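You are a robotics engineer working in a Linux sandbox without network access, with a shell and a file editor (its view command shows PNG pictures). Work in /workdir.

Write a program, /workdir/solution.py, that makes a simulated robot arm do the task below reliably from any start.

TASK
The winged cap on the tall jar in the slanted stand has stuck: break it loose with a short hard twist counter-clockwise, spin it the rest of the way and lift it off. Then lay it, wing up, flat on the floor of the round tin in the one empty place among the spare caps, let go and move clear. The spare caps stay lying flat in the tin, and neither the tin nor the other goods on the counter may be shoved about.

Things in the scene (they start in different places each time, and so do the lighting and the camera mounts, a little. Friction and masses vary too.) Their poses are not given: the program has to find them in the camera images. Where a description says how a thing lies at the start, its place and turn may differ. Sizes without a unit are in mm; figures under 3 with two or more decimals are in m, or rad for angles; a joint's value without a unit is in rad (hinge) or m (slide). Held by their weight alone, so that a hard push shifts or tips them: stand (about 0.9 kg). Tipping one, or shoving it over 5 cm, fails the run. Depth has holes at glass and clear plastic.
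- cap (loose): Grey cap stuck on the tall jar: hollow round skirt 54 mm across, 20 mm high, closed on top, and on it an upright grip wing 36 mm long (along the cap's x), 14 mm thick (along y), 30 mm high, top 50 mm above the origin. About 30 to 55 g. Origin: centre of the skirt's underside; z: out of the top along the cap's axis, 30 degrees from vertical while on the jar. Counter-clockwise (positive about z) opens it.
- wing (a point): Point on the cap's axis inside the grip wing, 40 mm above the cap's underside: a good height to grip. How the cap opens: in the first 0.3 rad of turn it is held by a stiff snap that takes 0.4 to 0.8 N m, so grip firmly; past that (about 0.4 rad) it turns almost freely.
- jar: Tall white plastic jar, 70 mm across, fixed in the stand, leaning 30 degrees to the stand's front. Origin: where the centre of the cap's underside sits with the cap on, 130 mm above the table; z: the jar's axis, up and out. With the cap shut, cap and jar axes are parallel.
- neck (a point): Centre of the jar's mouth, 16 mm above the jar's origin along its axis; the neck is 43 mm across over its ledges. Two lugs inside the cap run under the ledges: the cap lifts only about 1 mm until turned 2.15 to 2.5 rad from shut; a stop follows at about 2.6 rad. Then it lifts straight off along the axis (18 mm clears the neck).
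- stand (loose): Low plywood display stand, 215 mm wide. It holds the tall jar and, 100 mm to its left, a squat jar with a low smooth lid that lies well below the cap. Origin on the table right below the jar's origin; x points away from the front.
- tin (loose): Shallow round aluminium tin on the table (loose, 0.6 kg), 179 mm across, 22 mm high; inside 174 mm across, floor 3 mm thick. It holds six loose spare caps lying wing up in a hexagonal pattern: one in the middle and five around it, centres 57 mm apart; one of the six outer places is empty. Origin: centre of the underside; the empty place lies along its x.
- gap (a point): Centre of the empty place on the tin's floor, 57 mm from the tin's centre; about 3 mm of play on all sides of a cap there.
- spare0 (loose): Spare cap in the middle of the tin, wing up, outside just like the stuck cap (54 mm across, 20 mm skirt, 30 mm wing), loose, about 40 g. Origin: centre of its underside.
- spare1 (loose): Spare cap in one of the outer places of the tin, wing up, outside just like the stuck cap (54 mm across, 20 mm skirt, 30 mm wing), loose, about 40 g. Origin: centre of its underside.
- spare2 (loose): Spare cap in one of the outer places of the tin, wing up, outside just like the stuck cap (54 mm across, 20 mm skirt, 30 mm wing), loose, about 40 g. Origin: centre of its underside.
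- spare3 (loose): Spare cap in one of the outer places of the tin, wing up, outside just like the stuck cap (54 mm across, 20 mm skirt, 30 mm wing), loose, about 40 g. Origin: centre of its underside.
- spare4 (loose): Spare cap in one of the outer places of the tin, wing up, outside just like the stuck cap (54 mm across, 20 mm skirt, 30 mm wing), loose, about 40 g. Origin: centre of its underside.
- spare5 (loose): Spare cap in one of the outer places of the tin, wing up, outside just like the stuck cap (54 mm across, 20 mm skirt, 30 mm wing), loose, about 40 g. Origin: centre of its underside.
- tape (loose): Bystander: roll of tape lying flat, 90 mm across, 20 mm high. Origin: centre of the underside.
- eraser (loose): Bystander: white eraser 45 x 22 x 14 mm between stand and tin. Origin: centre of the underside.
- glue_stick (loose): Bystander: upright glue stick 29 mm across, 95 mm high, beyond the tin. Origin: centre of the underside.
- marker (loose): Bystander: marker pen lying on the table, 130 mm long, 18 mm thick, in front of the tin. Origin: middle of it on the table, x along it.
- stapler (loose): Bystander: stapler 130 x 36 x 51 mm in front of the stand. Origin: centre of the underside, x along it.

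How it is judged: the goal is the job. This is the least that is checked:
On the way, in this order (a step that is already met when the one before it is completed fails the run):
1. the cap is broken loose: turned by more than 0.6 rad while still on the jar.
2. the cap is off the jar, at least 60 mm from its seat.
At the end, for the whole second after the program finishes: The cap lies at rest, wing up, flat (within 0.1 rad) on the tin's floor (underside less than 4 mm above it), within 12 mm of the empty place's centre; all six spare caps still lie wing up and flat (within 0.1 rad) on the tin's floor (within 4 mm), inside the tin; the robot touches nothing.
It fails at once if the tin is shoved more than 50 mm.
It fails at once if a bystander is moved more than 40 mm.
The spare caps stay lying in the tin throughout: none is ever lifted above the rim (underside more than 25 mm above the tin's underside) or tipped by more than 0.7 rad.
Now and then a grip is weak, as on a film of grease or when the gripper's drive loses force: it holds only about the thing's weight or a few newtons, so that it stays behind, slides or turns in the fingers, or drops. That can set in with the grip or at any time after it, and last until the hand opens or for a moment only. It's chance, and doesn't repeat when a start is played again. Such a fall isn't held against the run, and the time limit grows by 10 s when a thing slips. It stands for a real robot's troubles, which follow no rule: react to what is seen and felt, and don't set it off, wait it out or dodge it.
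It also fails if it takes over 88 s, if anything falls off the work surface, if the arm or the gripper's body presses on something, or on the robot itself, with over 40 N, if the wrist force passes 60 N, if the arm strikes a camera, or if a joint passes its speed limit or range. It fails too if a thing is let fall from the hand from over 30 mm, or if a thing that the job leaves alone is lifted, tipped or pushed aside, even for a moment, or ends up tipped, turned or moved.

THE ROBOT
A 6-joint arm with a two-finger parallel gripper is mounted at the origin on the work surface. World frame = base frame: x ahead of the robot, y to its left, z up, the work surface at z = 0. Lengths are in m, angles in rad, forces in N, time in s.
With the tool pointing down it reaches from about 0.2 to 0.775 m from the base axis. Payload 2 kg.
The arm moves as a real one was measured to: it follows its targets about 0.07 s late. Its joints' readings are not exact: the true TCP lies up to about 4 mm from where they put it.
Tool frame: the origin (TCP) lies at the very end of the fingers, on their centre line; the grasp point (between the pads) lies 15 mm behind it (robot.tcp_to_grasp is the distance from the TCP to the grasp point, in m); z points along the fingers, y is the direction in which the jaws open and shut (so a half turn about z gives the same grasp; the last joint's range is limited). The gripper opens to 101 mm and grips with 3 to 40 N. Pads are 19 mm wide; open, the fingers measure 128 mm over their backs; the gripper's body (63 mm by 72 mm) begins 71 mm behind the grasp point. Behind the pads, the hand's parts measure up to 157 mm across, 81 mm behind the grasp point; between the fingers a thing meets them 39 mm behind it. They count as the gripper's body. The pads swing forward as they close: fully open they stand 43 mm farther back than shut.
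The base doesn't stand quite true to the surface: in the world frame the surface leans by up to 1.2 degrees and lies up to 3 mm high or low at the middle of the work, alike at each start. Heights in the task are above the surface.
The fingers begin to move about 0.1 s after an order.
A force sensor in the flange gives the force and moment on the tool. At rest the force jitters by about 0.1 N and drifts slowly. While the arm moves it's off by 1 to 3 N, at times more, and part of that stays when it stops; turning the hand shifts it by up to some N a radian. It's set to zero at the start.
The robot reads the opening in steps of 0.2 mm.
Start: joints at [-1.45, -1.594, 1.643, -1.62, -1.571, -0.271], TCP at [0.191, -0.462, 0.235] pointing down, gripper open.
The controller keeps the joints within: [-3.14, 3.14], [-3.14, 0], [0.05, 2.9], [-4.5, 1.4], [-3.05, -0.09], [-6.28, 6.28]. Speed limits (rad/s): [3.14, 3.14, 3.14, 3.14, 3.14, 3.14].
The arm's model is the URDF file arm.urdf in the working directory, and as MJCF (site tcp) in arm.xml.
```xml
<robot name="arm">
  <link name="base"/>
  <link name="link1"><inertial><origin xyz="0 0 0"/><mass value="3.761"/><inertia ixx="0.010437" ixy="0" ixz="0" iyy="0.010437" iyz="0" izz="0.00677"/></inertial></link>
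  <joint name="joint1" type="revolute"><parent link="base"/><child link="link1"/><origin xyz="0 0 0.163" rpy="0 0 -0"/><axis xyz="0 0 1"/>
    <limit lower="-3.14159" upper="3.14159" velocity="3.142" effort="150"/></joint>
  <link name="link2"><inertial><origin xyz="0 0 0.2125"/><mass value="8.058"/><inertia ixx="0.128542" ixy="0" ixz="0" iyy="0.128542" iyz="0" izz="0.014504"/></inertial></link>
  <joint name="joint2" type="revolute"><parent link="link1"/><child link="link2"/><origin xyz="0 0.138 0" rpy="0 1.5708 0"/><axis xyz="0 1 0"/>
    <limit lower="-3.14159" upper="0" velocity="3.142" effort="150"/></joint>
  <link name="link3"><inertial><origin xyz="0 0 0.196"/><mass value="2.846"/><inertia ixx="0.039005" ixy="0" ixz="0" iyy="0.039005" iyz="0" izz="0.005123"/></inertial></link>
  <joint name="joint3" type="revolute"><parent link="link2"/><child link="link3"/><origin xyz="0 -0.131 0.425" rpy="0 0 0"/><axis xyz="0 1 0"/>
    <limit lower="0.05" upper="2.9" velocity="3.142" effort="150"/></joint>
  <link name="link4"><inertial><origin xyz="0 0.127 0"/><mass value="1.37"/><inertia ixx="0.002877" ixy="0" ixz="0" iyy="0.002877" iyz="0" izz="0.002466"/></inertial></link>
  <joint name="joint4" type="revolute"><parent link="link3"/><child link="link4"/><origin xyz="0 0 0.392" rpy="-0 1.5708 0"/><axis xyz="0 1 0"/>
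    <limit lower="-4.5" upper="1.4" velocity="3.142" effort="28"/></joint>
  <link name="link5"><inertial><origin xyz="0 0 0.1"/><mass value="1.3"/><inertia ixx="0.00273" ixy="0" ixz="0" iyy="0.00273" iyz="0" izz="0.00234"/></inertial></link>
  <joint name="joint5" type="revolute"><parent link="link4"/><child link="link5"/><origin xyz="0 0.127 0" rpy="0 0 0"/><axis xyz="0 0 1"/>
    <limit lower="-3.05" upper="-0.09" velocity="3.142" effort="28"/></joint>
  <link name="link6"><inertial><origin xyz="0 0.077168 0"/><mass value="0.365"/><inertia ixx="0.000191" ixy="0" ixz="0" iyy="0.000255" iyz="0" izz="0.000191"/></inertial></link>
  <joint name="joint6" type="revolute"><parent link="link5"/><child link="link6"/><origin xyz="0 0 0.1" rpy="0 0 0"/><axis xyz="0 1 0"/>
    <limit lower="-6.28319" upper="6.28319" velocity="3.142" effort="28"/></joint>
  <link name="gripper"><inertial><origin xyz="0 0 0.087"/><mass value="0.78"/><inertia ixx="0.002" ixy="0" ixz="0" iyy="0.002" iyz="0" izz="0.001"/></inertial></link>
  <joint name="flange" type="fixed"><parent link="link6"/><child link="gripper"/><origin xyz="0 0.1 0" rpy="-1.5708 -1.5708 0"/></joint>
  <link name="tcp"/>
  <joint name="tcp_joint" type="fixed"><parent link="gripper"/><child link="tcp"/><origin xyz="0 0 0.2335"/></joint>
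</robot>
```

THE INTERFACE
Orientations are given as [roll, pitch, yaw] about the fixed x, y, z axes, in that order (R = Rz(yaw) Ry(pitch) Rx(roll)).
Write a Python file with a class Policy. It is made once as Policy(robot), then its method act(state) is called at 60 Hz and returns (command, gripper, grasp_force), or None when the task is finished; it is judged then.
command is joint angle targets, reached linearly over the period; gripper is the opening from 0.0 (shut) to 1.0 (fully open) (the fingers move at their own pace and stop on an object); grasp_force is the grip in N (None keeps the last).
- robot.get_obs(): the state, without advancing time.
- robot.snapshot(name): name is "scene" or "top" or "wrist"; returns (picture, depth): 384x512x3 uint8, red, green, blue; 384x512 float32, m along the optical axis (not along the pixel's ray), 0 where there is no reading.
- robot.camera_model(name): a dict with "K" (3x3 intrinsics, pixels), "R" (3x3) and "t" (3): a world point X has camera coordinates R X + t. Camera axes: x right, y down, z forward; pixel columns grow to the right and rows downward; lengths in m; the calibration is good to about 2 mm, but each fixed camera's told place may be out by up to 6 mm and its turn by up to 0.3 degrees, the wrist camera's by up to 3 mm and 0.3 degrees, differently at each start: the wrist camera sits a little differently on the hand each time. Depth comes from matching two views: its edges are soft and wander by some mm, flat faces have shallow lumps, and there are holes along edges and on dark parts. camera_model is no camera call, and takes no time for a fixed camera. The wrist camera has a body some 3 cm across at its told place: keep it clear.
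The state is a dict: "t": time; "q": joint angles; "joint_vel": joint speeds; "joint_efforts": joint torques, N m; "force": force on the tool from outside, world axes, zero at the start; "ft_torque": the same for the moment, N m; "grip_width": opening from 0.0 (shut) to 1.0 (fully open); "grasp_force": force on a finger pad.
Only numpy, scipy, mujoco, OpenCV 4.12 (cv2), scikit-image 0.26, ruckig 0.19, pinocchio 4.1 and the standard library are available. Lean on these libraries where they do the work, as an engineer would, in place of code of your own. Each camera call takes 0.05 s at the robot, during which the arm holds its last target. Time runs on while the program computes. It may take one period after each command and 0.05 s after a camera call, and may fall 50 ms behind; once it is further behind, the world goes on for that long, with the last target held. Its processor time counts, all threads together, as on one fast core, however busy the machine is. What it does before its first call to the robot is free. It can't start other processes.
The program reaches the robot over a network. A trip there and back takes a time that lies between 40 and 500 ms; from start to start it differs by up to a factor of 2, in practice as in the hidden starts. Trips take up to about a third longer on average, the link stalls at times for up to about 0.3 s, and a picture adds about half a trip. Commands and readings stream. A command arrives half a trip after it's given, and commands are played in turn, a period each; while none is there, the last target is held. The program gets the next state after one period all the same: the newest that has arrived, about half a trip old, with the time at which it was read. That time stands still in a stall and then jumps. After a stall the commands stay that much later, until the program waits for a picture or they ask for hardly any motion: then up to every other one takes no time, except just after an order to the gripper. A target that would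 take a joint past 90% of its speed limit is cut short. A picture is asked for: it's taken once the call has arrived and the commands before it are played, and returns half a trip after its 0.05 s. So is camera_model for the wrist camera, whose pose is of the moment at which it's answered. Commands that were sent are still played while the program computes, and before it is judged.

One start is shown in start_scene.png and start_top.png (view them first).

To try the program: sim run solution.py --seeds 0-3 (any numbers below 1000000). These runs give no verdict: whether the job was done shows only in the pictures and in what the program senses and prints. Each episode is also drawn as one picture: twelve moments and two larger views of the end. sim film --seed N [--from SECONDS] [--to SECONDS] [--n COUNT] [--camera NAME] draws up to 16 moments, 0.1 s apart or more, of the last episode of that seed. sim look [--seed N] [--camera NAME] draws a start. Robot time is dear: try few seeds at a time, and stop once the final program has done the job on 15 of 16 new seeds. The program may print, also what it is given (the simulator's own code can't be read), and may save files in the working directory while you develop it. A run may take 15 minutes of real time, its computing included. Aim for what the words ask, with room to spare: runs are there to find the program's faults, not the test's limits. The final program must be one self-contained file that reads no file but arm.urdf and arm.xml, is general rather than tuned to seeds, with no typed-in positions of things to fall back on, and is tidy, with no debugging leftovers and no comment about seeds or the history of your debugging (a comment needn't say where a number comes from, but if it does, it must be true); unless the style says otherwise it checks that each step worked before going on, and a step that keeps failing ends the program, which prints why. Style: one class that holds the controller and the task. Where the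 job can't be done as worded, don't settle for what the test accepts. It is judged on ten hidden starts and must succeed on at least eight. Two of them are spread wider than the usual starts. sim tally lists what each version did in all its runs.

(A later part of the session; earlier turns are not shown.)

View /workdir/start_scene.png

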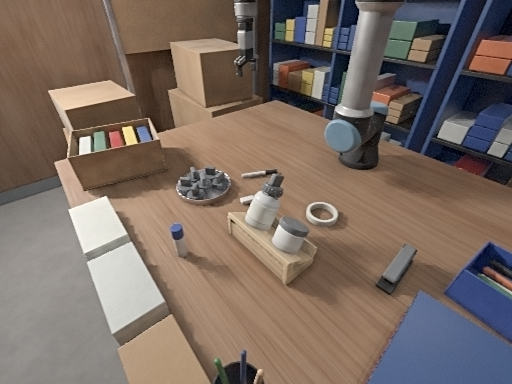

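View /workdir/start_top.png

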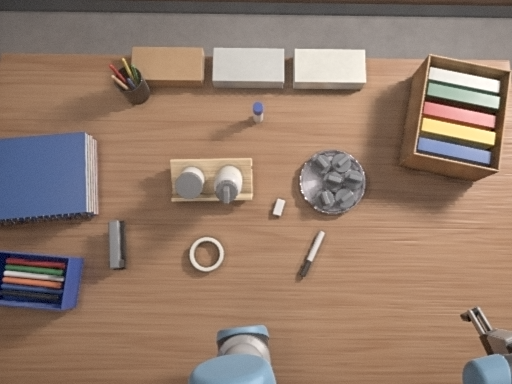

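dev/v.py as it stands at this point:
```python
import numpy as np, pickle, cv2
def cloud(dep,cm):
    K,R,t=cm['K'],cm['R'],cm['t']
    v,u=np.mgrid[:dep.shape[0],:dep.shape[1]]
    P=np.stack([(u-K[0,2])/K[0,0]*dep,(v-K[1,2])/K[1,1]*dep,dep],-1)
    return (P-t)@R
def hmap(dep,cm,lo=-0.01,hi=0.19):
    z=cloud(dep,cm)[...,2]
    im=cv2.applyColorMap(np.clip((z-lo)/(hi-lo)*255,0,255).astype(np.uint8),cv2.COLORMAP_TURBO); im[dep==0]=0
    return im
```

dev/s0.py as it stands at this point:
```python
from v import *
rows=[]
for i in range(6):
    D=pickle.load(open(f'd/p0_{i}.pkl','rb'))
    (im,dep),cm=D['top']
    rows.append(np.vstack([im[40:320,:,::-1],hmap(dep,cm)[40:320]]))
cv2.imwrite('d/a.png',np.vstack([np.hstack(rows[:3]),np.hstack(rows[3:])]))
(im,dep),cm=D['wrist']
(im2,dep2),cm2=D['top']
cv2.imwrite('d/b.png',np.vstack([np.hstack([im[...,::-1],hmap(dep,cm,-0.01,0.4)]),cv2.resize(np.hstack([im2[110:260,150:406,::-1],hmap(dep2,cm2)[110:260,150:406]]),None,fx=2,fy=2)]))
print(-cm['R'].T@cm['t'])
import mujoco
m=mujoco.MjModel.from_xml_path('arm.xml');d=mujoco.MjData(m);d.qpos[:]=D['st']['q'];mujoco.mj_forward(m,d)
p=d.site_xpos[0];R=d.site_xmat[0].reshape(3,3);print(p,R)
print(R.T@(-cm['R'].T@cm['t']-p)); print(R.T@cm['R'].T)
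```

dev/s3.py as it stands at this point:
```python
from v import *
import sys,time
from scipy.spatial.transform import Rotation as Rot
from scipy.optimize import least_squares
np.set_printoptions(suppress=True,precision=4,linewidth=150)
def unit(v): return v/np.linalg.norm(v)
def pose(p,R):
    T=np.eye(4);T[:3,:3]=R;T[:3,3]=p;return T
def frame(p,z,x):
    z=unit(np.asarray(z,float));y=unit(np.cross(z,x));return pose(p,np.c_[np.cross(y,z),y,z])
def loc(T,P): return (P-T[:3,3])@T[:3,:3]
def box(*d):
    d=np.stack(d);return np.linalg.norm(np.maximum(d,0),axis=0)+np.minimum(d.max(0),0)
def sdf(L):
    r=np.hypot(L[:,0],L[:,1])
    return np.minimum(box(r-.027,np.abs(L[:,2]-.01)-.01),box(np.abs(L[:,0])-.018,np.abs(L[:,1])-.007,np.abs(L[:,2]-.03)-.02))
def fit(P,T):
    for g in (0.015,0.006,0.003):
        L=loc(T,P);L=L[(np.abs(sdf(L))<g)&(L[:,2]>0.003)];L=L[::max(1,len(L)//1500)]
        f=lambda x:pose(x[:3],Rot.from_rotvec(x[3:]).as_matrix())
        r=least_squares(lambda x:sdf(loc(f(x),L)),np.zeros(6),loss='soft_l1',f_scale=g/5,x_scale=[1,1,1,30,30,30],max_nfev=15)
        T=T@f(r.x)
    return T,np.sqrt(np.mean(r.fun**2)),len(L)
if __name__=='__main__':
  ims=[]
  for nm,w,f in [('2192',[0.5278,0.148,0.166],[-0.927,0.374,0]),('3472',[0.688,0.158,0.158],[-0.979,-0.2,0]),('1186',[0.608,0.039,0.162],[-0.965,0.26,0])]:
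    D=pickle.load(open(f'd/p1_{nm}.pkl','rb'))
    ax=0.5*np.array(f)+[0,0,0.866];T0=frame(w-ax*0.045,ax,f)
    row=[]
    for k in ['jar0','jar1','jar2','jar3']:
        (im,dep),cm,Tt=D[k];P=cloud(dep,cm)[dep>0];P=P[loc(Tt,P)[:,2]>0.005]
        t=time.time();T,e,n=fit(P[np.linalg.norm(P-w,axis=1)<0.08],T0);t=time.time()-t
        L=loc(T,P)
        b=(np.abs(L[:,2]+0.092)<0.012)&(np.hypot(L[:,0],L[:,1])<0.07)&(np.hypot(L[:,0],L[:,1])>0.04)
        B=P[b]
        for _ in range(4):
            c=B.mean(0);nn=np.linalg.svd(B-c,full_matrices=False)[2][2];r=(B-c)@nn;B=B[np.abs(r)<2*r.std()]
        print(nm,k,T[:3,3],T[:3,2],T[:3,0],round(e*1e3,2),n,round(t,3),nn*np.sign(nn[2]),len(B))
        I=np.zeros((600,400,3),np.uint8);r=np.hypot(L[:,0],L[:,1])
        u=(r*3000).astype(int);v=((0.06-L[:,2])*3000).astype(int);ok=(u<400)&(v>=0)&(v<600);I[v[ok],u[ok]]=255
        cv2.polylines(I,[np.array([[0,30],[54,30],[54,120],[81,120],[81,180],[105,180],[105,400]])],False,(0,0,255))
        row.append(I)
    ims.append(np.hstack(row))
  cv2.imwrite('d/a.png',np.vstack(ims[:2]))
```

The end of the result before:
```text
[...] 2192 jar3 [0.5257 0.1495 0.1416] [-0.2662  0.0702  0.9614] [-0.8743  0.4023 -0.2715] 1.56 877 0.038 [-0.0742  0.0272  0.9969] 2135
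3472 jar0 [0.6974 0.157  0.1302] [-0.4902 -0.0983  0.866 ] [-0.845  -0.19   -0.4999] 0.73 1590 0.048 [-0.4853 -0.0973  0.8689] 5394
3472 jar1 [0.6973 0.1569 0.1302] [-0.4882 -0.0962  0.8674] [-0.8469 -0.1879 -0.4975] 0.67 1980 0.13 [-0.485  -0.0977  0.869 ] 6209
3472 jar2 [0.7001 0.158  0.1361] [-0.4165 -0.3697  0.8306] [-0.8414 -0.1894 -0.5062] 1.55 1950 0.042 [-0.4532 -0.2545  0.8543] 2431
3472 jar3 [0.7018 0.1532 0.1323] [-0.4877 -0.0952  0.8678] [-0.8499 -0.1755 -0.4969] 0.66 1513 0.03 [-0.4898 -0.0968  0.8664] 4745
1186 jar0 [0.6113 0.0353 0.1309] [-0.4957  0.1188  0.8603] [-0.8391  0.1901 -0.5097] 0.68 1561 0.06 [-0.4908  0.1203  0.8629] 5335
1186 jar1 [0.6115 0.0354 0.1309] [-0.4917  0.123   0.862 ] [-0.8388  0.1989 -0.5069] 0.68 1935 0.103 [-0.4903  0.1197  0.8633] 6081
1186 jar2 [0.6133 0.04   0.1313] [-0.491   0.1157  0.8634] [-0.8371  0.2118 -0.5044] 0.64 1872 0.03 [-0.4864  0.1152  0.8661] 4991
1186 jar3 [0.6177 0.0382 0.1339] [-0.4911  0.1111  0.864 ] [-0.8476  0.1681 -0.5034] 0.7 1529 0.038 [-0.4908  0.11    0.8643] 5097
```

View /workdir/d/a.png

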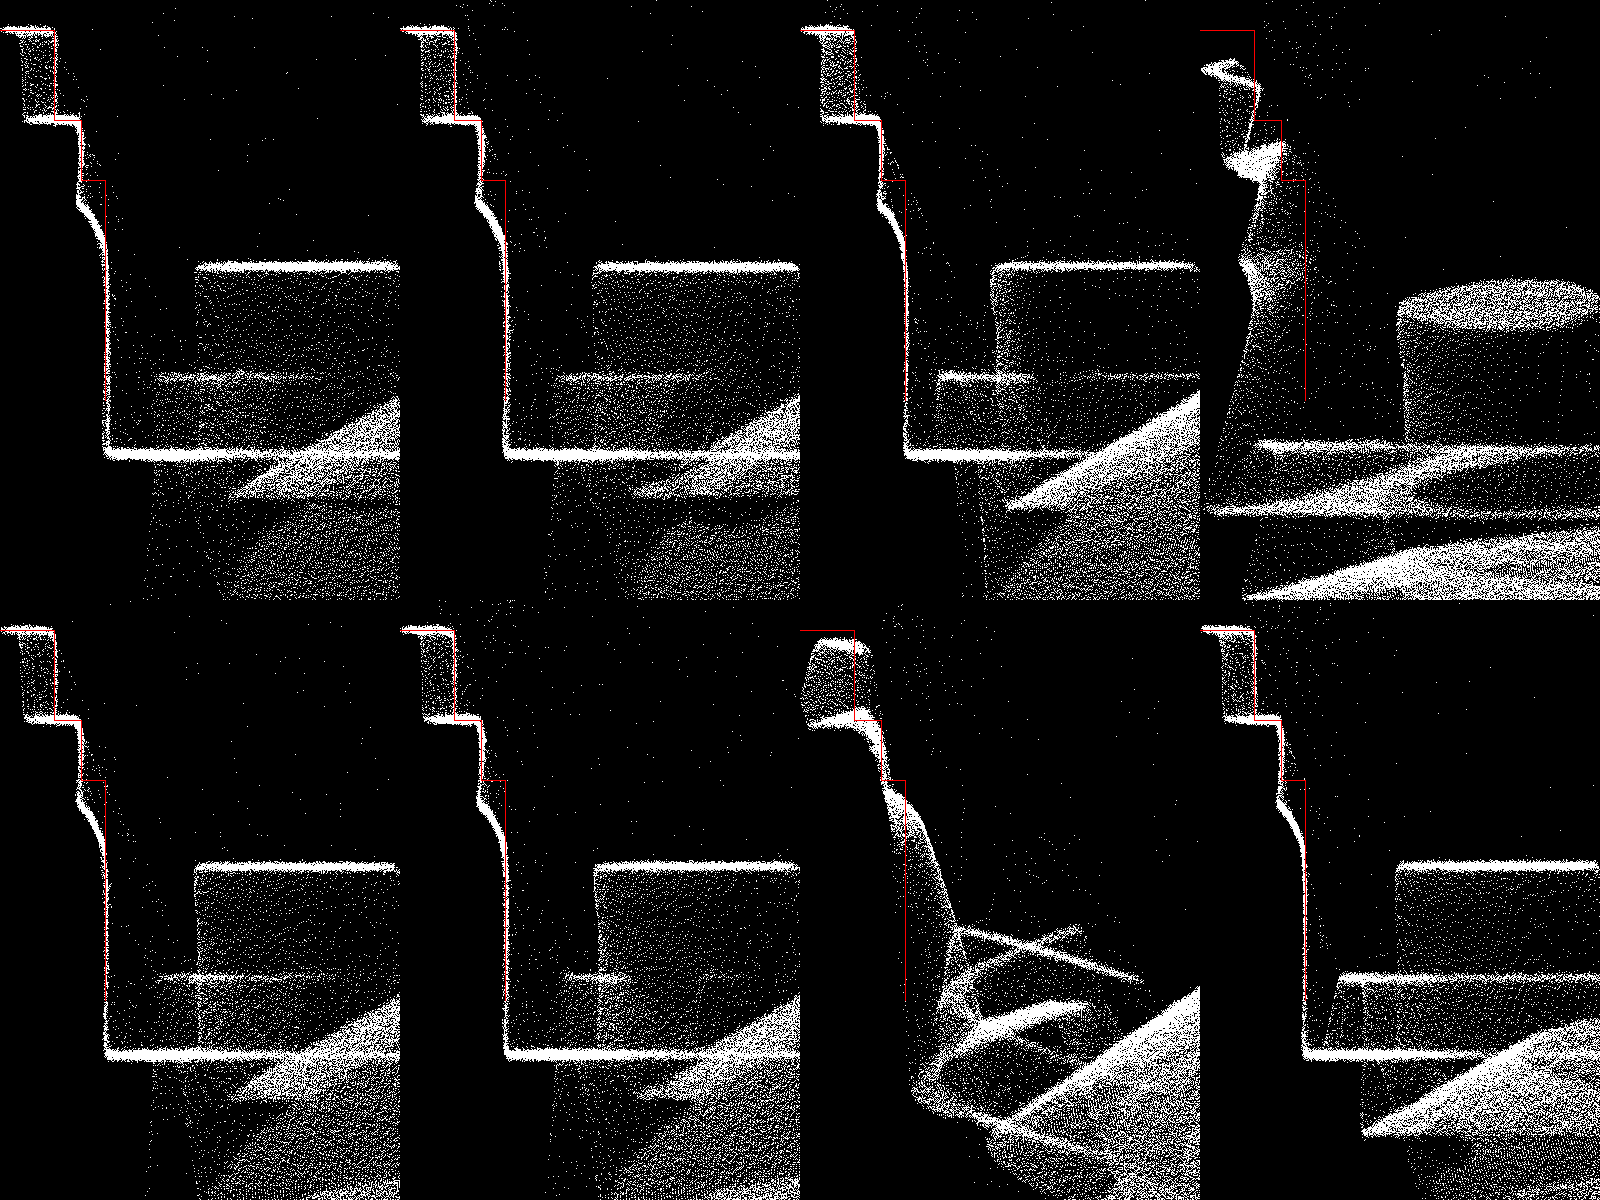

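```bash
cd /workdir; cat > solution.py <<'E'
"""Twist the winged cap off the leaning jar and lay it in the tin's empty place."""
import cv2
import mujoco
import numpy as np
from scipy import ndimage
from scipy.optimize import least_squares
from scipy.spatial.transform import Rotation

DT = 1 / 60
JOINT_SPEED = 2.2
MAX_OPENING = 0.101

CAP_R, SKIRT_H, CAP_H = 0.027, 0.020, 0.050
WING_HALF_LENGTH, WING_HALF_WIDTH = 0.018, 0.007
TIN_INNER_R, TIN_RIM_R, TIN_FLOOR, TIN_H = 0.087, 0.0883, 0.003, 0.022
PITCH = 0.057
JAR_LEAN, SEAT_HEIGHT = np.radians(30), 0.130
BOARD_DEPTH = 0.0915

GRIP_HEIGHT = 0.025
FLIP = np.diag([1.0, -1.0, -1.0, 1.0])


class Policy:
    def __init__(self, robot):
        self.model = mujoco.MjModel.from_xml_path("arm.xml")
        self.data = mujoco.MjData(self.model)
        self.robot = robot
        self.state = robot.get_obs()
        self.q = np.array(self.state["q"])
        self.opening, self.grip = 1.0, 40.0
        self.wrenches = []
        self.steps = self.task()

    def act(self, state):
        self.state = state
        self.wrenches = self.wrenches[-7:] + [np.r_[state["force"], state["ft_torque"]]]
        try:
            next(self.steps)
        except StopIteration:
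            return None
        except RuntimeError as reason:
            self.say(f"giving up: {reason}")
            return None
        return self.q.copy(), self.opening, self.grip

    def say(self, text):
        print(f"[{self.state['t']:5.1f} s] {text}")

    # geometry
    @staticmethod
    def pose(shift=(0, 0, 0), turn=(0, 0, 0)):
        T = np.eye(4)
        T[:3, :3] = Rotation.from_rotvec(turn).as_matrix()
        T[:3, 3] = shift
        return T

    @staticmethod
    def frame(origin, z, x):
        z = np.asarray(z, float) / np.linalg.norm(z)
        y = np.cross(z, x)
        y /= np.linalg.norm(y)
        T = np.eye(4)
        T[:3] = np.column_stack([np.cross(y, z), y, z, origin])
        return T

    @staticmethod
    def local(T, points):
        return (points - T[:3, 3]) @ T[:3, :3]

    def height(self, points):
        return (points - self.table[:3, 3]) @ self.table[:3, 2]

    def at_height(self, point, height):
        return point + (height - self.height(point)) * self.table[:3, 2]

    def hand_on(self, cap, lift=0.0, turn=0.0):
        return cap @ self.pose((0, 0, GRIP_HEIGHT + lift), (0, 0, turn)) @ FLIP

    # arm
    def fk(self, q):
        self.data.qpos[:] = q
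        mujoco.mj_kinematics(self.model, self.data)
        T = np.eye(4)
        T[:3, :3] = self.data.site_xmat[0].reshape(3, 3)
        T[:3, 3] = self.data.site_xpos[0]
        return T

    def ik(self, T, q):
        q, J = q.copy(), np.zeros((6, 6))
        for _ in range(60):
            now = self.fk(q)
            error = np.r_[T[:3, 3] - now[:3, 3], Rotation.from_matrix(T[:3, :3] @ now[:3, :3].T).as_rotvec()]
            if np.abs(error).max() < 1e-5:
                return q
            mujoco.mj_comPos(self.model, self.data)
            mujoco.mj_jacSite(self.model, self.data, J[:3], J[3:], 0)
            step = np.linalg.solve(J.T @ J + 1e-6 * np.eye(6), J.T @ error)
            q += step * min(1.0, 0.3 / np.abs(step).max())
        raise RuntimeError("out of reach")

    @staticmethod
    def ease(seconds):
        u = np.linspace(0, 1, max(2, round(seconds / DT)) + 1)[1:]
        return u ** 3 * (10 - 15 * u + 6 * u * u)

    def wait(self, seconds):
        for _ in range(round(seconds / DT)):
            yield

    def swing(self, goal):
        start = self.q.copy()
        for u in self.ease(max(0.5, 1.875 * np.abs(goal - start).max() / JOINT_SPEED)):
            self.q = start + u * (goal - start)
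            yield

    def move(self, goal, speed=0.35, turn_speed=2.0, stop=None, steady=False):
        start = self.fk(self.q)
        shift = goal[:3, 3] - start[:3, 3]
        turn = Rotation.from_matrix(goal[:3, :3] @ start[:3, :3].T).as_rotvec()
        seconds = max(np.linalg.norm(shift) / speed, np.linalg.norm(turn) / turn_speed)
        if steady:
            fractions = np.linspace(0, 1, round(seconds / DT) + 2)[1:]
        else:
            fractions = self.ease(max(0.35, 1.875 * seconds))
        for u in fractions:
            if stop and stop():
                return False
            T = self.pose(start[:3, 3] + u * shift, u * turn)
            T[:3, :3] = T[:3, :3] @ start[:3, :3]
            self.q = self.ik(T, self.q)
            yield
        return True

    def wrench(self, count=3):
        return np.mean(self.wrenches[-count:], axis=0)

    def width(self):
        return self.state["grip_width"] * MAX_OPENING

    def jaws(self, width):
        self.opening = width / MAX_OPENING
        yield from self.wait(0.35)
        for _ in range(12):
            before = self.width()
            yield from self.wait(0.12)
            if abs(self.width() - before) < 0.0003:
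                break

    # cameras
    @staticmethod
    def cloud(depth, K, camera):
        v, u = np.nonzero(depth > 0)
        z = depth[v, u]
        rays = np.column_stack([(u - K[0, 2]) / K[0, 0] * z, (v - K[1, 2]) / K[1, 1] * z, z])
        return rays @ camera[:3, :3].T + camera[:3, 3]

    def camera(self, name):
        told = self.robot.camera_model(name)
        T = np.eye(4)
        T[:3, :3] = told["R"].T
        T[:3, 3] = -told["R"].T @ told["t"]
        return told["K"], T

    def look(self):
        yield from self.wait(0.2)
        _, depth = self.robot.snapshot("wrist")
        hand = self.fk(self.q)
        points = self.cloud(depth, self.wrist_K, self.hand_eye)
        own = (points[:, 2] < 0.003) & ((points[:, 0] < 0.013) | (points[:, 2] < -0.035))
        return points[~own] @ hand[:3, :3].T + hand[:3, 3]

    def fit_plane(self, points, guess, bands):
        points = points[::max(1, len(points) // 6000)]
        for band in bands:
            near = points[np.abs(self.local(guess, points)[:, 2]) < band]
            if len(near) < 100:
                return None
            middle = near.mean(axis=0)
            normal = np.linalg.eigh(np.cov(near.T))[1][:, 0]
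            guess = self.frame(middle, normal * np.sign(normal @ guess[:3, 2]), guess[:3, 0])
        return guess

    @staticmethod
    def cap_distance(p):
        def solid(*sides):
            sides = np.array(sides)
            return np.sqrt((np.maximum(sides, 0) ** 2).sum(axis=0)) + np.minimum(sides.max(axis=0), 0)
        x, y, z = p.T
        skirt = solid(np.hypot(x, y) - CAP_R, np.abs(z - SKIRT_H / 2) - SKIRT_H / 2)
        wing = solid(np.abs(x) - WING_HALF_LENGTH, np.abs(y) - WING_HALF_WIDTH, np.abs(z - 0.03) - 0.02)
        return np.minimum(skirt, wing)

    def fit_cap(self, points, cap, free=range(6), bands=(0.008, 0.004, 0.002), count=1200):
        free = list(free)
        p = self.local(cap, points)
        points = points[(self.cap_distance(p) < 2 * bands[0]) & (p[:, 2] > 0.003)]
        if len(points) < 60:
            return cap, 0.0
        points = points[::max(1, len(points) // count)]
        for band in np.repeat(bands, 4):
            p = self.local(cap, points)
            probes = self.cap_distance(np.vstack([p, *(p + 1e-5 * e for e in np.eye(3))])).reshape(4, -1)
            d, normal = probes[0], (probes[1:] - probes[0]).T / 1e-5
            J = np.column_stack([normal, np.cross(p, normal)])[:, free]
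            weighted = J.T / (1 + (2 * d / band) ** 2) ** 2
            damping = np.diag(np.array([1, 1, 1, 1e-3, 1e-3, 1e-3])[free])
            step = np.zeros(6)
            step[free] = np.linalg.solve(weighted @ J + damping, weighted @ d)
            cap = cap @ self.pose(step[:3], step[3:])
        p = self.local(cap, points)
        d = self.cap_distance(p)
        close = (d < 0.006) & (p[:, 2] > 0.003)
        fits = np.abs(d) < 0.0015
        wing = p[:, 2] > SKIRT_H + 0.005
        if min((fits & wing).sum(), (fits & ~wing).sum()) < 0.06 * close.sum() + 5:
            return cap, 0.0
        return cap, fits[close].mean()

    def survey(self):
        _, depth = self.robot.snapshot("top")
        points = self.cloud(depth, *self.camera("top"))
        reach = np.hypot(points[:, 0], points[:, 1])
        points = points[(points[:, 0] > 0.2) & (reach > 0.25) & (reach < 0.92)]
        self.table = self.fit_plane(points, np.eye(4), (0.025, 0.012, 0.006, 0.005))
        cell = 0.004
        p = self.local(self.table, points)
        corner = p[:, :2].min(axis=0)
        index = ((p[:, :2] - corner) / cell).round().astype(int)
        relief = np.full(index.max(axis=0) + 1, -1, np.float32)
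        np.maximum.at(relief, tuple(index.T), p[:, 2].astype(np.float32))
        seen = relief > -1

        def best_match(template, mask, top):
            image, known = np.clip(relief, 0, top), seen.astype(np.float32)
            template, mask = template.astype(np.float32), mask.astype(np.float32)
            def total(a, b):
                return cv2.filter2D(a, -1, b, borderType=cv2.BORDER_CONSTANT)
            cover = total(known, mask)
            error = total(image ** 2, mask) - 2 * total(image, template * mask) + total(known, template ** 2 * mask)
            error = np.where(cover > 0.6 * mask.sum(), error / np.maximum(cover, 1), np.inf)
            at = np.unravel_index(error.argmin(), error.shape)
            spot = np.r_[corner + cell * np.array(at), 0]
            return np.sqrt(error[at]), self.table[:3, :3] @ spot + self.table[:3, 3]

        x, y = np.mgrid[-27:28, -27:28] * cell
        r = np.hypot(x, y)
        matches = []
        for phase in np.radians(np.arange(0, 60, 10)):
            places = [(0, 0)] + [(PITCH * np.cos(a), PITCH * np.sin(a)) for a in phase + np.arange(6) * np.pi / 3]
            away = np.min([np.hypot(x - a, y - b) for a, b in places], axis=0)
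            template = np.interp(away, [0.007, 0.02, 0.025, 0.03], [0.045, 0.022, 0.02, 0.01]) * (r < 0.09)
            matches.append(best_match(template, r < 0.108, 0.1))
        error, tin = min(matches, key=lambda m: m[0])

        h = p[:, 2]
        labels, count = ndimage.label(ndimage.binary_dilation(relief > 0.15, iterations=2))
        jars = []
        for k in range(1, count + 1):
            blob = (labels[tuple(index.T)] == k) & (h > 0.15)
            if blob.sum() < 25 or np.percentile(h[blob], 90) > 0.2 or np.ptp(p[blob, :2], axis=0).max() > 0.1:
                continue
            peak = np.median(points[blob], axis=0)
            near = points[(np.linalg.norm(points - peak, axis=1) < 0.13) & (h > 0.1)]
            for yaw in np.radians(np.arange(0, 360, 10)):
                front = self.table[:3, :3] @ [np.cos(yaw), np.sin(yaw), 0]
                axis = np.cos(JAR_LEAN) * self.table[:3, 2] + np.sin(JAR_LEAN) * front
                seat = self.frame(self.at_height(peak - 0.01 * front, SEAT_HEIGHT), axis, front)
                q = self.local(seat, near)
                body = np.maximum(np.hypot(q[:, 0], q[:, 1]) - 0.035, q[:, 2] + 0.012)
                on_jar = np.abs(np.minimum(self.cap_distance(q), body)) < 0.006
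                jars.append((on_jar.sum(), seat))
        support, seat = max(jars, key=lambda j: j[0])
        self.say(f"survey: tin {tin.round(3)} {error:.4f}, jar {seat[:3, 3].round(3)} {seat[:3, 2].round(2)} {support}")
        return tin, seat

    def read_tin(self, points, centre):
        reach = np.linalg.norm(self.local(self.frame(centre, self.table[:3, 2], [1, 0, 0]), points)[:, :2], axis=1)
        base = self.fit_plane(points[(reach > 0.105) & (reach < 0.2)], self.table, (0.015, 0.005, 0.002))
        base[:3, 3] = centre - self.local(base, centre)[2] * base[:3, 2]
        p = self.local(base, points[reach < 0.115])
        tops = p[np.abs(p[:, 2] - TIN_FLOOR - CAP_H) < 0.004]
        index = ((tops[:, :2] + 0.13) / 0.002).astype(int)
        grid = np.zeros((130, 130), bool)
        grid[tuple(index.T)] = True
        labels, count = ndimage.label(grid)
        spares = []
        for k in range(1, count + 1):
            if (labels == k).sum() < 70:
                continue
            top = tops[labels[tuple(index.T)] == k, :2]
            along = np.linalg.eigh(np.cov(top.T))[1][:, 1]
            guess = self.frame([*top.mean(axis=0), TIN_FLOOR], [0, 0, 1], [*along, 0])
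            mine = p[np.linalg.norm(p[:, :2] - top.mean(axis=0), axis=1) < CAP_R + 0.002]
            cap, quality = self.fit_cap(mine[mine[:, 2] > 0.01], guess, (0, 1, 2, 5), (0.003, 0.002), 700)
            spares.append(cap[:3, 3])
            self.say(f"spare {(cap[:3, 3] * 1e3).round(1)} {quality:.2f}")
        spares = np.array(spares)
        rim = p[np.abs(p[:, 2] - TIN_H + 0.002) < 0.003, :2]
        rim = rim[np.linalg.norm(rim[:, None] - spares[:, :2], axis=2).min(axis=1) > CAP_R + 0.003]
        hub = spares[np.linalg.norm(spares[:, :2], axis=1).argmin(), :2]
        rim = rim[np.abs(np.linalg.norm(rim - hub, axis=1) - TIN_RIM_R) < 0.012]
        fit = least_squares(lambda c: np.linalg.norm(rim - c[:2], axis=1) - c[2], [*hub, TIN_RIM_R], loss="cauchy", f_scale=0.001)
        middle = fit.x[:2]
        radius, angle = np.meshgrid(np.arange(0.048, 0.062, 0.00025), np.radians(np.arange(0, 360, 0.25)))
        spots = middle + np.column_stack([(radius * np.cos(angle)).ravel(), (radius * np.sin(angle)).ravel()])
        play = TIN_INNER_R - CAP_R - radius.ravel()
        for spare in spares:
            play = np.minimum(play, np.hypot(*(spots - spare[:2]).T) - 2 * CAP_R)
        gap = spots[play > play.max() - 0.001].mean(axis=0)
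        self.say(f"rim {(fit.x * 1e3).round(1)} {np.linalg.norm(spares[:, :2] - middle, axis=1).round(4)} gap {gap} {np.linalg.norm(gap-middle):.4f} play {play.max():.4f}")
        return base @ self.pose([*gap, np.median(spares[:, 2])])

    def read_jar(self, points, seat):
        p = self.local(seat, points)
        r = np.hypot(p[:, 0], p[:, 1])
        near = points[(r < 0.06) & (p[:, 2] > -0.02)]
        top = near[self.height(near) > np.percentile(self.height(near), 99) - 0.02].mean(axis=0)
        guess = seat.copy()
        guess[:3, 3] = top - 0.045 * seat[:3, 2]
        tries = [self.fit_cap(near, guess @ self.pose(turn=(0, 0, a)), bands=(0.015, 0.008, 0.003), count=300)
                 for a in np.arange(4) * np.pi / 4]
        cap, quality = self.fit_cap(near, max(tries, key=lambda t: t[1])[0], bands=(0.004, 0.002))
        p = self.local(cap, points)
        r = np.hypot(p[:, 0], p[:, 1])
        board = self.fit_plane(points[(r > 0.04) & (r < 0.15)], cap @ self.pose((0, 0, -BOARD_DEPTH)), (0.006, 0.003, 0.002))
        self.say(f"jar {cap[:3, 3].round(4)} {cap[:3, 2].round(3)} {board[:3, 2].round(3)} {cap[:3, 0].round(3)} {quality:.2f} {[round(t[1], 2) for t in tries]}")
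        square = self.frame(cap[:3, 3], board[:3, 2], cap[:3, 0] * np.sign(cap[:3, 0] @ seat[:3, 0]))
        return self.fit_cap(near, square, (0, 1, 2, 5), (0.003, 0.002))[0]

    def cap_in_hand(self):
        points = yield from self.look()
        hand = self.fk(self.q)
        cap, quality = self.fit_cap(points, hand @ np.linalg.inv(self.hand_on(np.eye(4))))
        held = np.linalg.inv(hand) @ cap
        self.say(f"in hand {(held[:3, 3] * 1e3).round(1)} {held[:3, 2].round(3)} {held[1, 0]:.3f} {quality:.2f} width {self.width():.4f}")
        return held

    def task(self):
        self.wrist_K, camera = self.camera("wrist")
        self.hand_eye = np.linalg.inv(self.fk(self.q)) @ camera
        tin, seat = self.survey()
        up = self.table[:3, 2]
        view = self.frame(self.at_height(tin, 0.23), -up, [1, 0, 0])
        yield from self.swing(self.ik(view, self.q))
        view = self.frame(self.at_height(tin - [0.02, 0, 0], 0.11), -up, [1, 0, 0])
        yield from self.move(view)
        gap = self.read_tin((yield from self.look()), tin)
        self.opening = 0.04 / MAX_OPENING
        yield from self.move(self.frame(self.at_height(tin, 0.24), -up, [1, 0, 0]), 0.5)
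        yield from self.move(self.hand_on(seat, 0.08, np.pi), 0.6)
        cap = self.read_jar((yield from self.look()), seat)
        yield from self.move(self.hand_on(cap, 0.065, np.pi))
        first = self.read_jar((yield from self.look()), cap)
        yield from self.swing(self.q + [0, 0, 0, 0, 0, np.pi])
        second = self.read_jar((yield from self.look()), first)
        hand = self.fk(self.q)
        error = hand[:3, :3].T @ (second[:3, 3] - first[:3, 3]) / 2 * [1, 1, 0]
        self.say(f"camera offset {error * 1e3}")
        self.hand_eye[:3, 3] -= error
        gap[:3, 3] -= view[:3, :3] @ error
        cap = self.frame((first[:3, 3] + second[:3, 3]) / 2, first[:3, 2] + second[:3, 2], first[:3, 0] + second[:3, 0])
        yield from self.move(self.hand_on(cap, 0.03))
        yield from self.move(self.hand_on(cap), 0.1)
        self.say("close")
        yield from self.jaws(0)
        yield from self.cap_in_hand()
        self.say("twist")
        yield from self.move(self.hand_on(cap, 0, 0.7), turn_speed=1.8)
        yield from self.cap_in_hand()
        yield from self.move(self.hand_on(cap, 0, 2.4))
        yield from self.wait(0.3)
        self.say("creep")
        rest = self.wrench(8)
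        yield from self.move(self.hand_on(cap, 0, 2.75), turn_speed=0.25, steady=True,
                             stop=lambda: (rest - self.wrench())[3:] @ cap[:3, 2] > 0.15)
        x = cap[:3, :3].T @ self.fk(self.state["q"])[:3, 0]
        angle = np.arctan2(x[1], x[0])
        self.say(f"stop at {angle:.3f}")
        yield from self.move(self.hand_on(cap, 0, angle - 0.05))
        yield from self.cap_in_hand()
        self.say("lift")
        yield from self.move(self.hand_on(cap, 0.006, angle - 0.05), 0.01, steady=True)
        yield from self.move(self.hand_on(cap, 0.065, angle - 0.05), 0.15)
        held = yield from self.cap_in_hand()
        over = self.hand_on(gap, 0.065)
        high = over.copy()
        high[:3, 3] = self.at_height(over[:3, 3], 0.2)
        yield from self.move(high, 0.5)
        yield from self.move(over)
        held = yield from self.cap_in_hand()
        down = gap @ np.linalg.inv(held)
        def above(h):
            return self.pose(h * gap[:3, 2]) @ down
        yield from self.move(above(0.028), 0.15)
        yield from self.wait(0.25)
        self.say("lower")
        rest = self.wrench(8)
        def touched():
            return (self.wrench() - rest)[:3] @ gap[:3, 2] > 4
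        if (yield from self.move(above(0.003), 0.025, steady=True, stop=touched)):
            yield from self.move(above(-0.003), 0.005, steady=True, stop=touched)
        self.say(f"touch {self.local(down, self.fk(self.state['q'])[:3, 3]) * 1e3}")
        yield from self.jaws(0.027)
        yield from self.move(above(0.09), 0.2)
        yield from self.move(view)
        self.read_tin((yield from self.look()), tin)
E
cat > dev/tail.py <<'E'


import pickle
_Base = Policy
class _Rec:
    def __init__(s, r, p): s.r, s.p = r, p; s.tcp_to_grasp = r.tcp_to_grasp
    def get_obs(s): return s.r.get_obs()
    def camera_model(s, n):
        m = s.r.camera_model(n); s.p._D['cm_' + n] = m; return m
    def snapshot(s, n):
        im = s.r.snapshot(n); s.p._D['snaps'].append((n, s.p.state['t'], im, s.p.q.copy(), getattr(s.p, 'hand_eye', np.eye(4)).copy())); return im
class Policy(_Base):
    def __init__(s, robot):
        s._D = {'snaps': [], 'log': [], 'say': []}
        super().__init__(_Rec(robot, s))
    def say(s, t):
        s._D['say'].append((s.state['t'], t)); super().say(t)
    def act(s, st):
        try: out = super().act(st)
        except Exception:
            import traceback; traceback.print_exc(); print(traceback.format_exc()); out = None
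        s._D['log'].append(np.r_[st['t'], st['q'], st['force'], st['ft_torque'], st['grip_width'], st['grasp_force'], s.q, s.opening])
        if out is None:
            nm = '%04d' % (abs(s._D['cm_top']['t'][0]) * 1e5 % 10000); print('dump', nm)
            pickle.dump(s._D, open(f'/workdir/d/r_{nm}.pkl', 'wb'))
        return out
E
cat > dev/run.sh <<'E'
#!/bin/bash
cd /workdir; cat solution.py dev/tail.py $2 > dev/devsol.py; sim run dev/devsol.py --seeds $1
E
chmod +x dev/run.sh
cat > dev/off1.py <<'E'
import sys; sys.path[:0]=['.','dev']
from v import *
import solution,time
np.set_printoptions(suppress=True,precision=4,linewidth=150)
class R:
    def get_obs(s): return {'q':np.zeros(6),'t':0}
    def snapshot(s,n): return s.im
    def camera_model(s,n): return s.cm
r=R();p=solution.Policy(r)
for i in range(6):
    r.im,r.cm=pickle.load(open(f'd/p0_{i}.pkl','rb'))['top'];t=time.time();p.survey();print(time.time()-t)
for nm in ['2192','3472','1186']:
    D=pickle.load(open(f'd/p1_{nm}.pkl','rb'));r.im,r.cm,_=D['top'];tin,seat=p.survey()
    for k in ['tin0','tin2','jar0','jar2','jar3']:
        (im,dep),cm,Tt=D[k];P=cloud(dep,cm)[dep>0];P=P[p.local(Tt,P)[:,2]>0.005];t=time.time()
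        print(k,(p.read_tin(P,tin) if k[0]=='t' else p.read_jar(P,seat))[:3,3],time.time()-t)
E
OMP_NUM_THREADS=1 OPENBLAS_NUM_THREADS=1 python dev/off1.py
```

```text
[  0.0 s] survey: tin [ 0.603 -0.224  0.013] 0.0087, jar [0.59  0.217 0.133] [-0.49 -0.07  0.87] 567
0.11469411849975586
[  0.0 s] survey: tin [ 0.595 -0.219  0.009] 0.0092, jar [0.543 0.143 0.132] [-0.47  0.19  0.86] 580
0.10682868957519531
[  0.0 s] survey: tin [ 0.528 -0.154  0.001] 0.0093, jar [0.622 0.036 0.128] [-0.49  0.1   0.86] 607
0.10344457626342773
[  0.0 s] survey: tin [ 0.588 -0.177 -0.001] 0.0088, jar [0.702 0.161 0.125] [-0.47 -0.16  0.87] 538
0.10713553428649902
[  0.0 s] survey: tin [ 0.559 -0.104  0.001] 0.0085, jar [0.628 0.227 0.126] [-0.5   0.01  0.87] 618
0.10349297523498535
[  0.0 s] survey: tin [ 0.552 -0.109 -0.   ] 0.0091, jar [0.595 0.222 0.124] [-0.5   0.02  0.87] 620
0.09874081611633301
[  0.0 s] survey: tin [ 0.595 -0.219  0.009] 0.0092, jar [0.543 0.143 0.132] [-0.47  0.19  0.86] 580
[  0.0 s] spare [-53.   24.5   2.8] 0.95
[  0.0 s] spare [-48.9 -32.5   2.7] 0.96
[  0.0 s] spare [-6.3 56.4  2.9] 0.94
[  0.0 s] spare [-2.2 -0.4  2.8] 0.94
[  0.0 s] spare [  2.2 -57.3   2.9] 0.96
[  0.0 s] spare [44.9 31.7  2.9] 0.95
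[  0.0 s] rim [-1.7 -0.3 87.8] [0.057  0.0571 0.057  0.0005 0.0571 0.0566] gap [ 0.0495 -0.0252] 0.0569 play 0.0030
tin0 [ 0.6441 -0.2441  0.0128] 0.04793715476989746
[  0.0 s] spare [-49.7  22.5   2.9] 0.96
[  0.0 s] spare [-45.6 -34.4   2.8] 0.94
[  0.0 s] spare [-2.8 54.1  2.9] 0.94
[  0.0 s] spare [ 1.2 -2.5  2.8] 0.97
[  0.0 s] spare [  5.8 -59.1   2.9] 0.96
[  0.0 s] spare [48.9 29.8  2.9] 0.95
[  0.0 s] rim [ 1.6 -1.8 87.8] [0.0568 0.0573 0.0561 0.0008 0.0575 0.057 ] gap [ 0.0529 -0.0271] 0.0572 play 0.0028
tin2 [ 0.6474 -0.246   0.013 ] 0.05082201957702637
Traceback (most recent call last):
  File "/workdir/dev/off1.py", line 16, in <module>
    print(k,(p.read_tin(P,tin) if k[0]=='t' else p.read_jar(P,seat))[:3,3],time.time()-t)
                                                 ~~~~~~~~~~^^^^^^^^
  File "/workdir/solution.py", line 327, in read_jar
    self.say(f"jar {cap[:3, 3].round(4)} {cap[:3, 2].round(3)} {board[:3, 2].round(3)} {cap[:3, 0].round(3)} {quality:.2f} {[round(t[1], 2) for t in tries]}")
                                                                ~~~~~^^^^^^^
TypeError: 'NoneType' object is not subscriptable
```

```bash
cd /workdir; python - <<'E'
s=open('solution.py').read()
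s=s.replace('''        near = points[(r < 0.06) & (p[:, 2] > -0.02)]
        top = near[self.height(near) > np.percentile(self.height(near), 99) - 0.02].mean(axis=0)
        guess = seat.copy()
        guess[:3, 3] = top - 0.045 * seat[:3, 2]
''','''        around = (r < 0.06) & (p[:, 2] > -0.02) & (p[:, 2] < 0.07)
        near, p = points[around], p[around]
        top = np.median(p[p[:, 2] > np.percentile(p[:, 2], 97) - 0.006], axis=0)
        guess = seat @ self.pose(top - [0, 0, CAP_H])
''').replace("bands=(0.015, 0.008, 0.003), count=300","bands=(0.006, 0.004, 0.002), count=400")
open('solution.py','w').write(s)
E
OMP_NUM_THREADS=1 OPENBLAS_NUM_THREADS=1 python dev/off1.py | grep -v spare
```

```text
[  0.0 s] survey: tin [ 0.603 -0.224  0.013] 0.0087, jar [0.59  0.217 0.133] [-0.49 -0.07  0.87] 567
0.11307287216186523
[  0.0 s] survey: tin [ 0.595 -0.219  0.009] 0.0092, jar [0.543 0.143 0.132] [-0.47  0.19  0.86] 580
0.10414409637451172
[  0.0 s] survey: tin [ 0.528 -0.154  0.001] 0.0093, jar [0.622 0.036 0.128] [-0.49  0.1   0.86] 607
0.10574936866760254
[  0.0 s] survey: tin [ 0.588 -0.177 -0.001] 0.0088, jar [0.702 0.161 0.125] [-0.47 -0.16  0.87] 538
0.11198878288269043
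[  0.0 s] survey: tin [ 0.559 -0.104  0.001] 0.0085, jar [0.628 0.227 0.126] [-0.5   0.01  0.87] 618
0.10779571533203125
[  0.0 s] survey: tin [ 0.552 -0.109 -0.   ] 0.0091, jar [0.595 0.222 0.124] [-0.5   0.02  0.87] 620
0.10775375366210938
[  0.0 s] survey: tin [ 0.595 -0.219  0.009] 0.0092, jar [0.543 0.143 0.132] [-0.47  0.19  0.86] 580
[  0.0 s] rim [-1.7 -0.3 87.8] [0.057  0.0571 0.057  0.0005 0.0571 0.0566] gap [ 0.0495 -0.0252] 0.0569 play 0.0030
tin0 [ 0.6441 -0.2441  0.0128] 0.055166006088256836
[  0.0 s] rim [ 1.6 -1.8 87.8] [0.0568 0.0573 0.0561 0.0008 0.0575 0.057 ] gap [ 0.0529 -0.0271] 0.0572 play 0.0028
tin2 [ 0.6474 -0.246   0.013 ] 0.05313444137573242
[  0.0 s] jar [0.533  0.1444 0.13  ] [-0.484  0.13   0.865] [-0.482  0.131  0.866] [-0.837  0.221 -0.501] 0.95 [np.float64(0.96), np.float64(0.89), np.float64(0.76), np.float64(0.86)]
jar0 [0.533  0.1444 0.13  ] 0.02420353889465332
[  0.0 s] jar [0.535  0.1479 0.1301] [-0.491  0.135  0.861] [-0.489  0.131  0.862] [-0.835  0.21  -0.509] 0.96 [np.float64(0.95), np.float64(0.82), np.float64(0.71), np.float64(0.75)]
jar2 [0.5349 0.1481 0.1301] 0.022806406021118164
[  0.0 s] jar [0.5384 0.1464 0.1325] [-0.488  0.139  0.861] [-0.489  0.136  0.862] [-0.832  0.224 -0.508] 0.97 [np.float64(0.97), np.float64(0.89), np.float64(0.78), np.float64(0.9)]
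jar3 [0.5384 0.1465 0.1325] 0.02283024787902832
[  0.0 s] survey: tin [ 0.588 -0.177 -0.001] 0.0088, jar [0.702 0.161 0.125] [-0.47 -0.16  0.87] 538
[  0.0 s] rim [-1.6 -3.5 87.8] [0.0573 0.057  0.0004 0.057  0.0565 0.0565] gap [-0.0584 -0.0106] 0.0573 play 0.0027
tin0 [ 0.5292 -0.1874  0.0112] 0.05168652534484863
[  0.0 s] rim [-1.3 -7.2 87.8] [0.0568 0.0576 0.0004 0.0566 0.0572 0.0567] gap [-0.0579 -0.0151] 0.0572 play 0.0029
tin2 [ 0.5297 -0.1919  0.0111] 0.053885459899902344
[  0.0 s] jar [0.6974 0.1572 0.1302] [-0.491 -0.101  0.865] [-0.486 -0.097  0.869] [-0.849 -0.166 -0.501] 0.96 [np.float64(0.94), np.float64(0.83), np.float64(0.76), np.float64(0.9)]
jar0 [0.6973 0.1569 0.1302] 0.023588180541992188
[  0.0 s] jar [0.7012 0.1575 0.1324] [-0.488 -0.101  0.867] [-0.485 -0.1    0.869] [0.845 0.193 0.499] 0.95 [np.float64(0.97), np.float64(0.77), np.float64(0.71), np.float64(0.97)]
jar2 [0.7011 0.1575 0.1324] 0.02565908432006836
[  0.0 s] jar [0.7018 0.1534 0.1323] [-0.489 -0.096  0.867] [-0.491 -0.098  0.866] [-0.849 -0.177 -0.498] 0.96 [np.float64(0.96), np.float64(0.85), np.float64(0.78), np.float64(0.91)]
jar3 [0.7019 0.1535 0.1323] 0.0251314640045166
[  0.0 s] survey: tin [ 0.528 -0.154  0.001] 0.0093, jar [0.622 0.036 0.128] [-0.49  0.1   0.86] 607
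[  0.0 s] rim [-6.9  1.7 87.8] [0.0573 0.0571 0.0007 0.0563 0.0569 0.0562] gap [-0.0382 -0.0462] 0.0572 play 0.0027
tin0 [ 0.4898 -0.1995  0.0109] 0.04935622215270996
[  0.0 s] rim [-2.7  0.4 87.8] [0.057  0.0565 0.0003 0.0575 0.0562 0.0569] gap [-0.0333 -0.0482] 0.0574 play 0.0027
tin2 [ 0.4947 -0.2015  0.0102] 0.05033469200134277
[  0.0 s] jar [0.6112 0.0353 0.1308] [-0.492  0.121  0.862] [-0.489  0.119  0.864] [-0.844  0.18  -0.506] 0.95 [np.float64(0.97), np.float64(0.89), np.float64(0.78), np.float64(0.91)]
jar0 [0.6111 0.0353 0.1309] 0.024347543716430664
[  0.0 s] jar [0.6133 0.04   0.1313] [-0.49   0.115  0.864] [-0.486  0.114  0.866] [-0.837  0.217 -0.503] 0.95 [np.float64(0.96), np.float64(0.75), np.float64(0.75), np.float64(0.93)]
jar2 [0.6133 0.04   0.1314] 0.023924827575683594
[  0.0 s] jar [0.6177 0.0382 0.1341] [-0.496  0.111  0.861] [-0.496  0.109  0.862] [-0.842  0.183 -0.508] 0.96 [np.float64(0.98), np.float64(0.92), np.float64(0.78), np.float64(0.93)]
jar3 [0.6177 0.0382 0.134 ] 0.024098634719848633
```

```bash
cd /workdir; sed -i 's/{\[round(t\[1\], 2) for t in tries\]}//' solution.py; dev/run.sh 0-2 | grep -v spare
```

```text
seed 0: ran (25.28 s, 0.12 s of it while the program computed)
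  peaks (forces smoothed over 0.04 s; joint_speed as a share of its limit): {'wrist_N': 10.59, 'joint_speed': 0.69}
  printed:
    [  0.0 s] survey: tin [ 0.595 -0.221  0.009] 0.0091, jar [0.544 0.142 0.133] [-0.47  0.19  0.86] 619
    [  1.9 s] rim [-1.6  1.1 87.8] [0.0568 0.057  0.0567 0.0002 0.057  0.0565] gap [ 0.04969395 -0.0237395 ] 0.0570 play 0.0030
    [  4.0 s] jar [0.5331 0.1453 0.1299] [-0.487  0.13   0.864] [-0.485  0.129  0.865] [-0.845  0.182 -0.504] 0.96 
    [  4.8 s] jar [0.533  0.1451 0.1297] [-0.489  0.134  0.862] [-0.485  0.13   0.865] [-0.835  0.212 -0.507] 0.97 
    [  7.8 s] jar [0.5381 0.1453 0.1325] [-0.485  0.134  0.864] [-0.483  0.136  0.865] [-0.844  0.187 -0.503] 0.96 
    [  7.8 s] camera offset [-2.89311368  0.63137582  0.        ]
    [  8.9 s] close
    [  9.7 s] in hand [-0.1  0.4 25.4] [ 0.005  0.002 -1.   ] -0.025 0.98 width 0.0127
    [  9.7 s] twist
    [ 10.8 s] in hand [-0.5  0.8 25.4] [ 0.014 -0.003 -1.   ] -0.019 0.98 width 0.0127
    [ 12.9 s] creep
    [ 14.3 s] stop at 2.711
    [ 14.9 s] in hand [-0.3 -0.1 25.4] [ 0.008  0.006 -1.   ] 0.011 0.98 width 0.0127
    [ 14.9 s] lift
    [ 16.6 s] in hand [-0.2  0.2 25.4] [ 0.006  0.004 -1.   ] -0.017 0.98 width 0.0127
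    [ 19.1 s] in hand [-0.4  0.3 25.5] [ 0.011  0.003 -1.   ] 0.008 0.99 width 0.0127
    [ 20.0 s] lower
    [ 21.8 s] touch [ 0.14745253  0.06979623 -0.1636652 ]
    [ 23.7 s] rim [ 1.3  1.7 87.8] [0.0567 0.0004 0.0572 0.0569 0.0567] gap [-0.05297248 -0.00241722] 0.0544 play 0.0027
    dump 2192
seed 1: ran (25.72 s, 0.12 s of it while the program computed)
  peaks (forces smoothed over 0.04 s; joint_speed as a share of its limit): {'wrist_N': 16.0, 'joint_speed': 0.69}
  printed:
    [  0.0 s] survey: tin [ 0.588 -0.176 -0.001] 0.0089, jar [0.702 0.161 0.125] [-0.47 -0.16  0.87] 540
    [  2.1 s] rim [-1.7 -4.5 87.9] [0.0573 0.0571 0.0003 0.0566 0.0569 0.0567] gap [-0.05841815 -0.01190905] 0.0572 play 0.0028
    [  4.0 s] jar [0.6969 0.1559 0.13  ] [-0.488 -0.104  0.867] [-0.488 -0.097  0.867] [-0.85  -0.167 -0.499] 0.96 
    [  4.8 s] jar [0.6971 0.1562 0.13  ] [-0.489 -0.098  0.867] [-0.488 -0.097  0.868] [-0.844 -0.2   -0.498] 0.96 
    [  8.0 s] jar [0.7021 0.1537 0.1326] [-0.491 -0.092  0.866] [-0.487 -0.096  0.868] [-0.841 -0.209 -0.499] 0.96 
    [  8.0 s] camera offset [-2.54230767 -1.4942961  -0.        ]
    [  9.1 s] close
    [  9.9 s] in hand [-0.2 -0.1 25.3] [ 0.001 -0.001 -1.   ] -0.030 0.99 width 0.0127
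    [  9.9 s] twist
    [ 11.1 s] in hand [-0.5  0.3 25.2] [ 0.012 -0.007 -1.   ] -0.032 0.99 width 0.0127
    [ 13.2 s] creep
    [ 14.6 s] stop at 2.702
    [ 15.2 s] in hand [-0.5 -0.4 25.3] [ 0.007  0.007 -1.   ] 0.012 0.98 width 0.0127
    [ 15.2 s] lift
    [ 16.9 s] in hand [-0.5 -0.1 25.2] [ 0.009  0.004 -1.   ] -0.041 0.99 width 0.0127
    [ 19.2 s] in hand [-0.5 -0.2 25.2] [ 0.007  0.001 -1.   ] -0.005 0.98 width 0.0127
    [ 20.2 s] lower
    [ 22.1 s] touch [0.08865608 0.04805209 0.38634039]
    [ 24.1 s] rim [ 0.8 -5.9 87.8] [0.0566 0.0571 0.057  0.0002 0.0571 0.0567 0.0567] gap [ 0.00692645 -0.0055693 ] 0.0061 play -0.0229
    dump 3472
seed 2: ran (24.56 s, 0.12 s of it while the program computed)
  peaks (forces smoothed over 0.04 s; joint_speed as a share of its limit): {'wrist_N': 19.21, 'joint_speed': 0.75}
  printed:
    [  0.0 s] survey: tin [ 0.528 -0.15   0.001] 0.0092, jar [0.621 0.035 0.128] [-0.47  0.19  0.86] 593
    [  2.0 s] rim [-6.5 -2.7 87.7] [0.0574 0.0573 0.0005 0.0568 0.0565 0.0562] gap [-0.03755296 -0.0507039 ] 0.0572 play 0.0028
    [  3.6 s] jar [0.6111 0.0362 0.1307] [-0.488  0.123  0.864] [-0.488  0.121  0.864] [-0.842  0.192 -0.503] 0.96 
    [  4.3 s] jar [0.611  0.0359 0.1305] [-0.486  0.124  0.865] [-0.488  0.119  0.864] [-0.846  0.181 -0.501] 0.97 
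    [  7.4 s] jar [0.6176 0.037  0.134 ] [-0.492  0.111  0.864] [-0.489  0.109  0.865] [-0.84   0.201 -0.504] 0.96 
    [  7.4 s] camera offset [-3.51748564  1.21788238  0.        ]
    [  8.5 s] close
    [  9.3 s] in hand [-0.3 -0.4 25.4] [ 0.004 -0.005 -1.   ] 0.014 0.99 width 0.0127
    [  9.3 s] twist
    [ 10.4 s] in hand [-0.5  0.  25.4] [ 0.008 -0.013 -1.   ] -0.021 0.98 width 0.0127
    [ 12.5 s] creep
    [ 13.9 s] stop at 2.707
    [ 14.5 s] in hand [-0.5 -0.7 25.3] [ 0.005 -0.002 -1.   ] -0.001 0.99 width 0.0127
    [ 14.5 s] lift
    [ 16.2 s] in hand [-0.4 -0.2 25.3] [ 0.006 -0.006 -1.   ] -0.006 0.98 width 0.0127
    [ 18.1 s] in hand [-0.5 -0.2 25.4] [ 0.009 -0.01  -1.   ] -0.007 0.98 width 0.0127
    [ 19.0 s] lower
    [ 21.0 s] touch [0.10159326 0.00550914 0.38759623]
    [ 23.0 s] rim [-3.1 -1.7 87.7] [0.0573 0.0576 0.0571 0.0005 0.0564 0.057  0.0565] gap [ 0.00574053 -0.00318922] 0.0090 play -0.0228
    dump 1186
seed 0 drawn, picture: /workdir/pics/film_12_0.png
seed 1 drawn, picture: /workdir/pics/film_12_1.png
seed 2 drawn, picture: /workdir/pics/film_12_2.png
3 run
```

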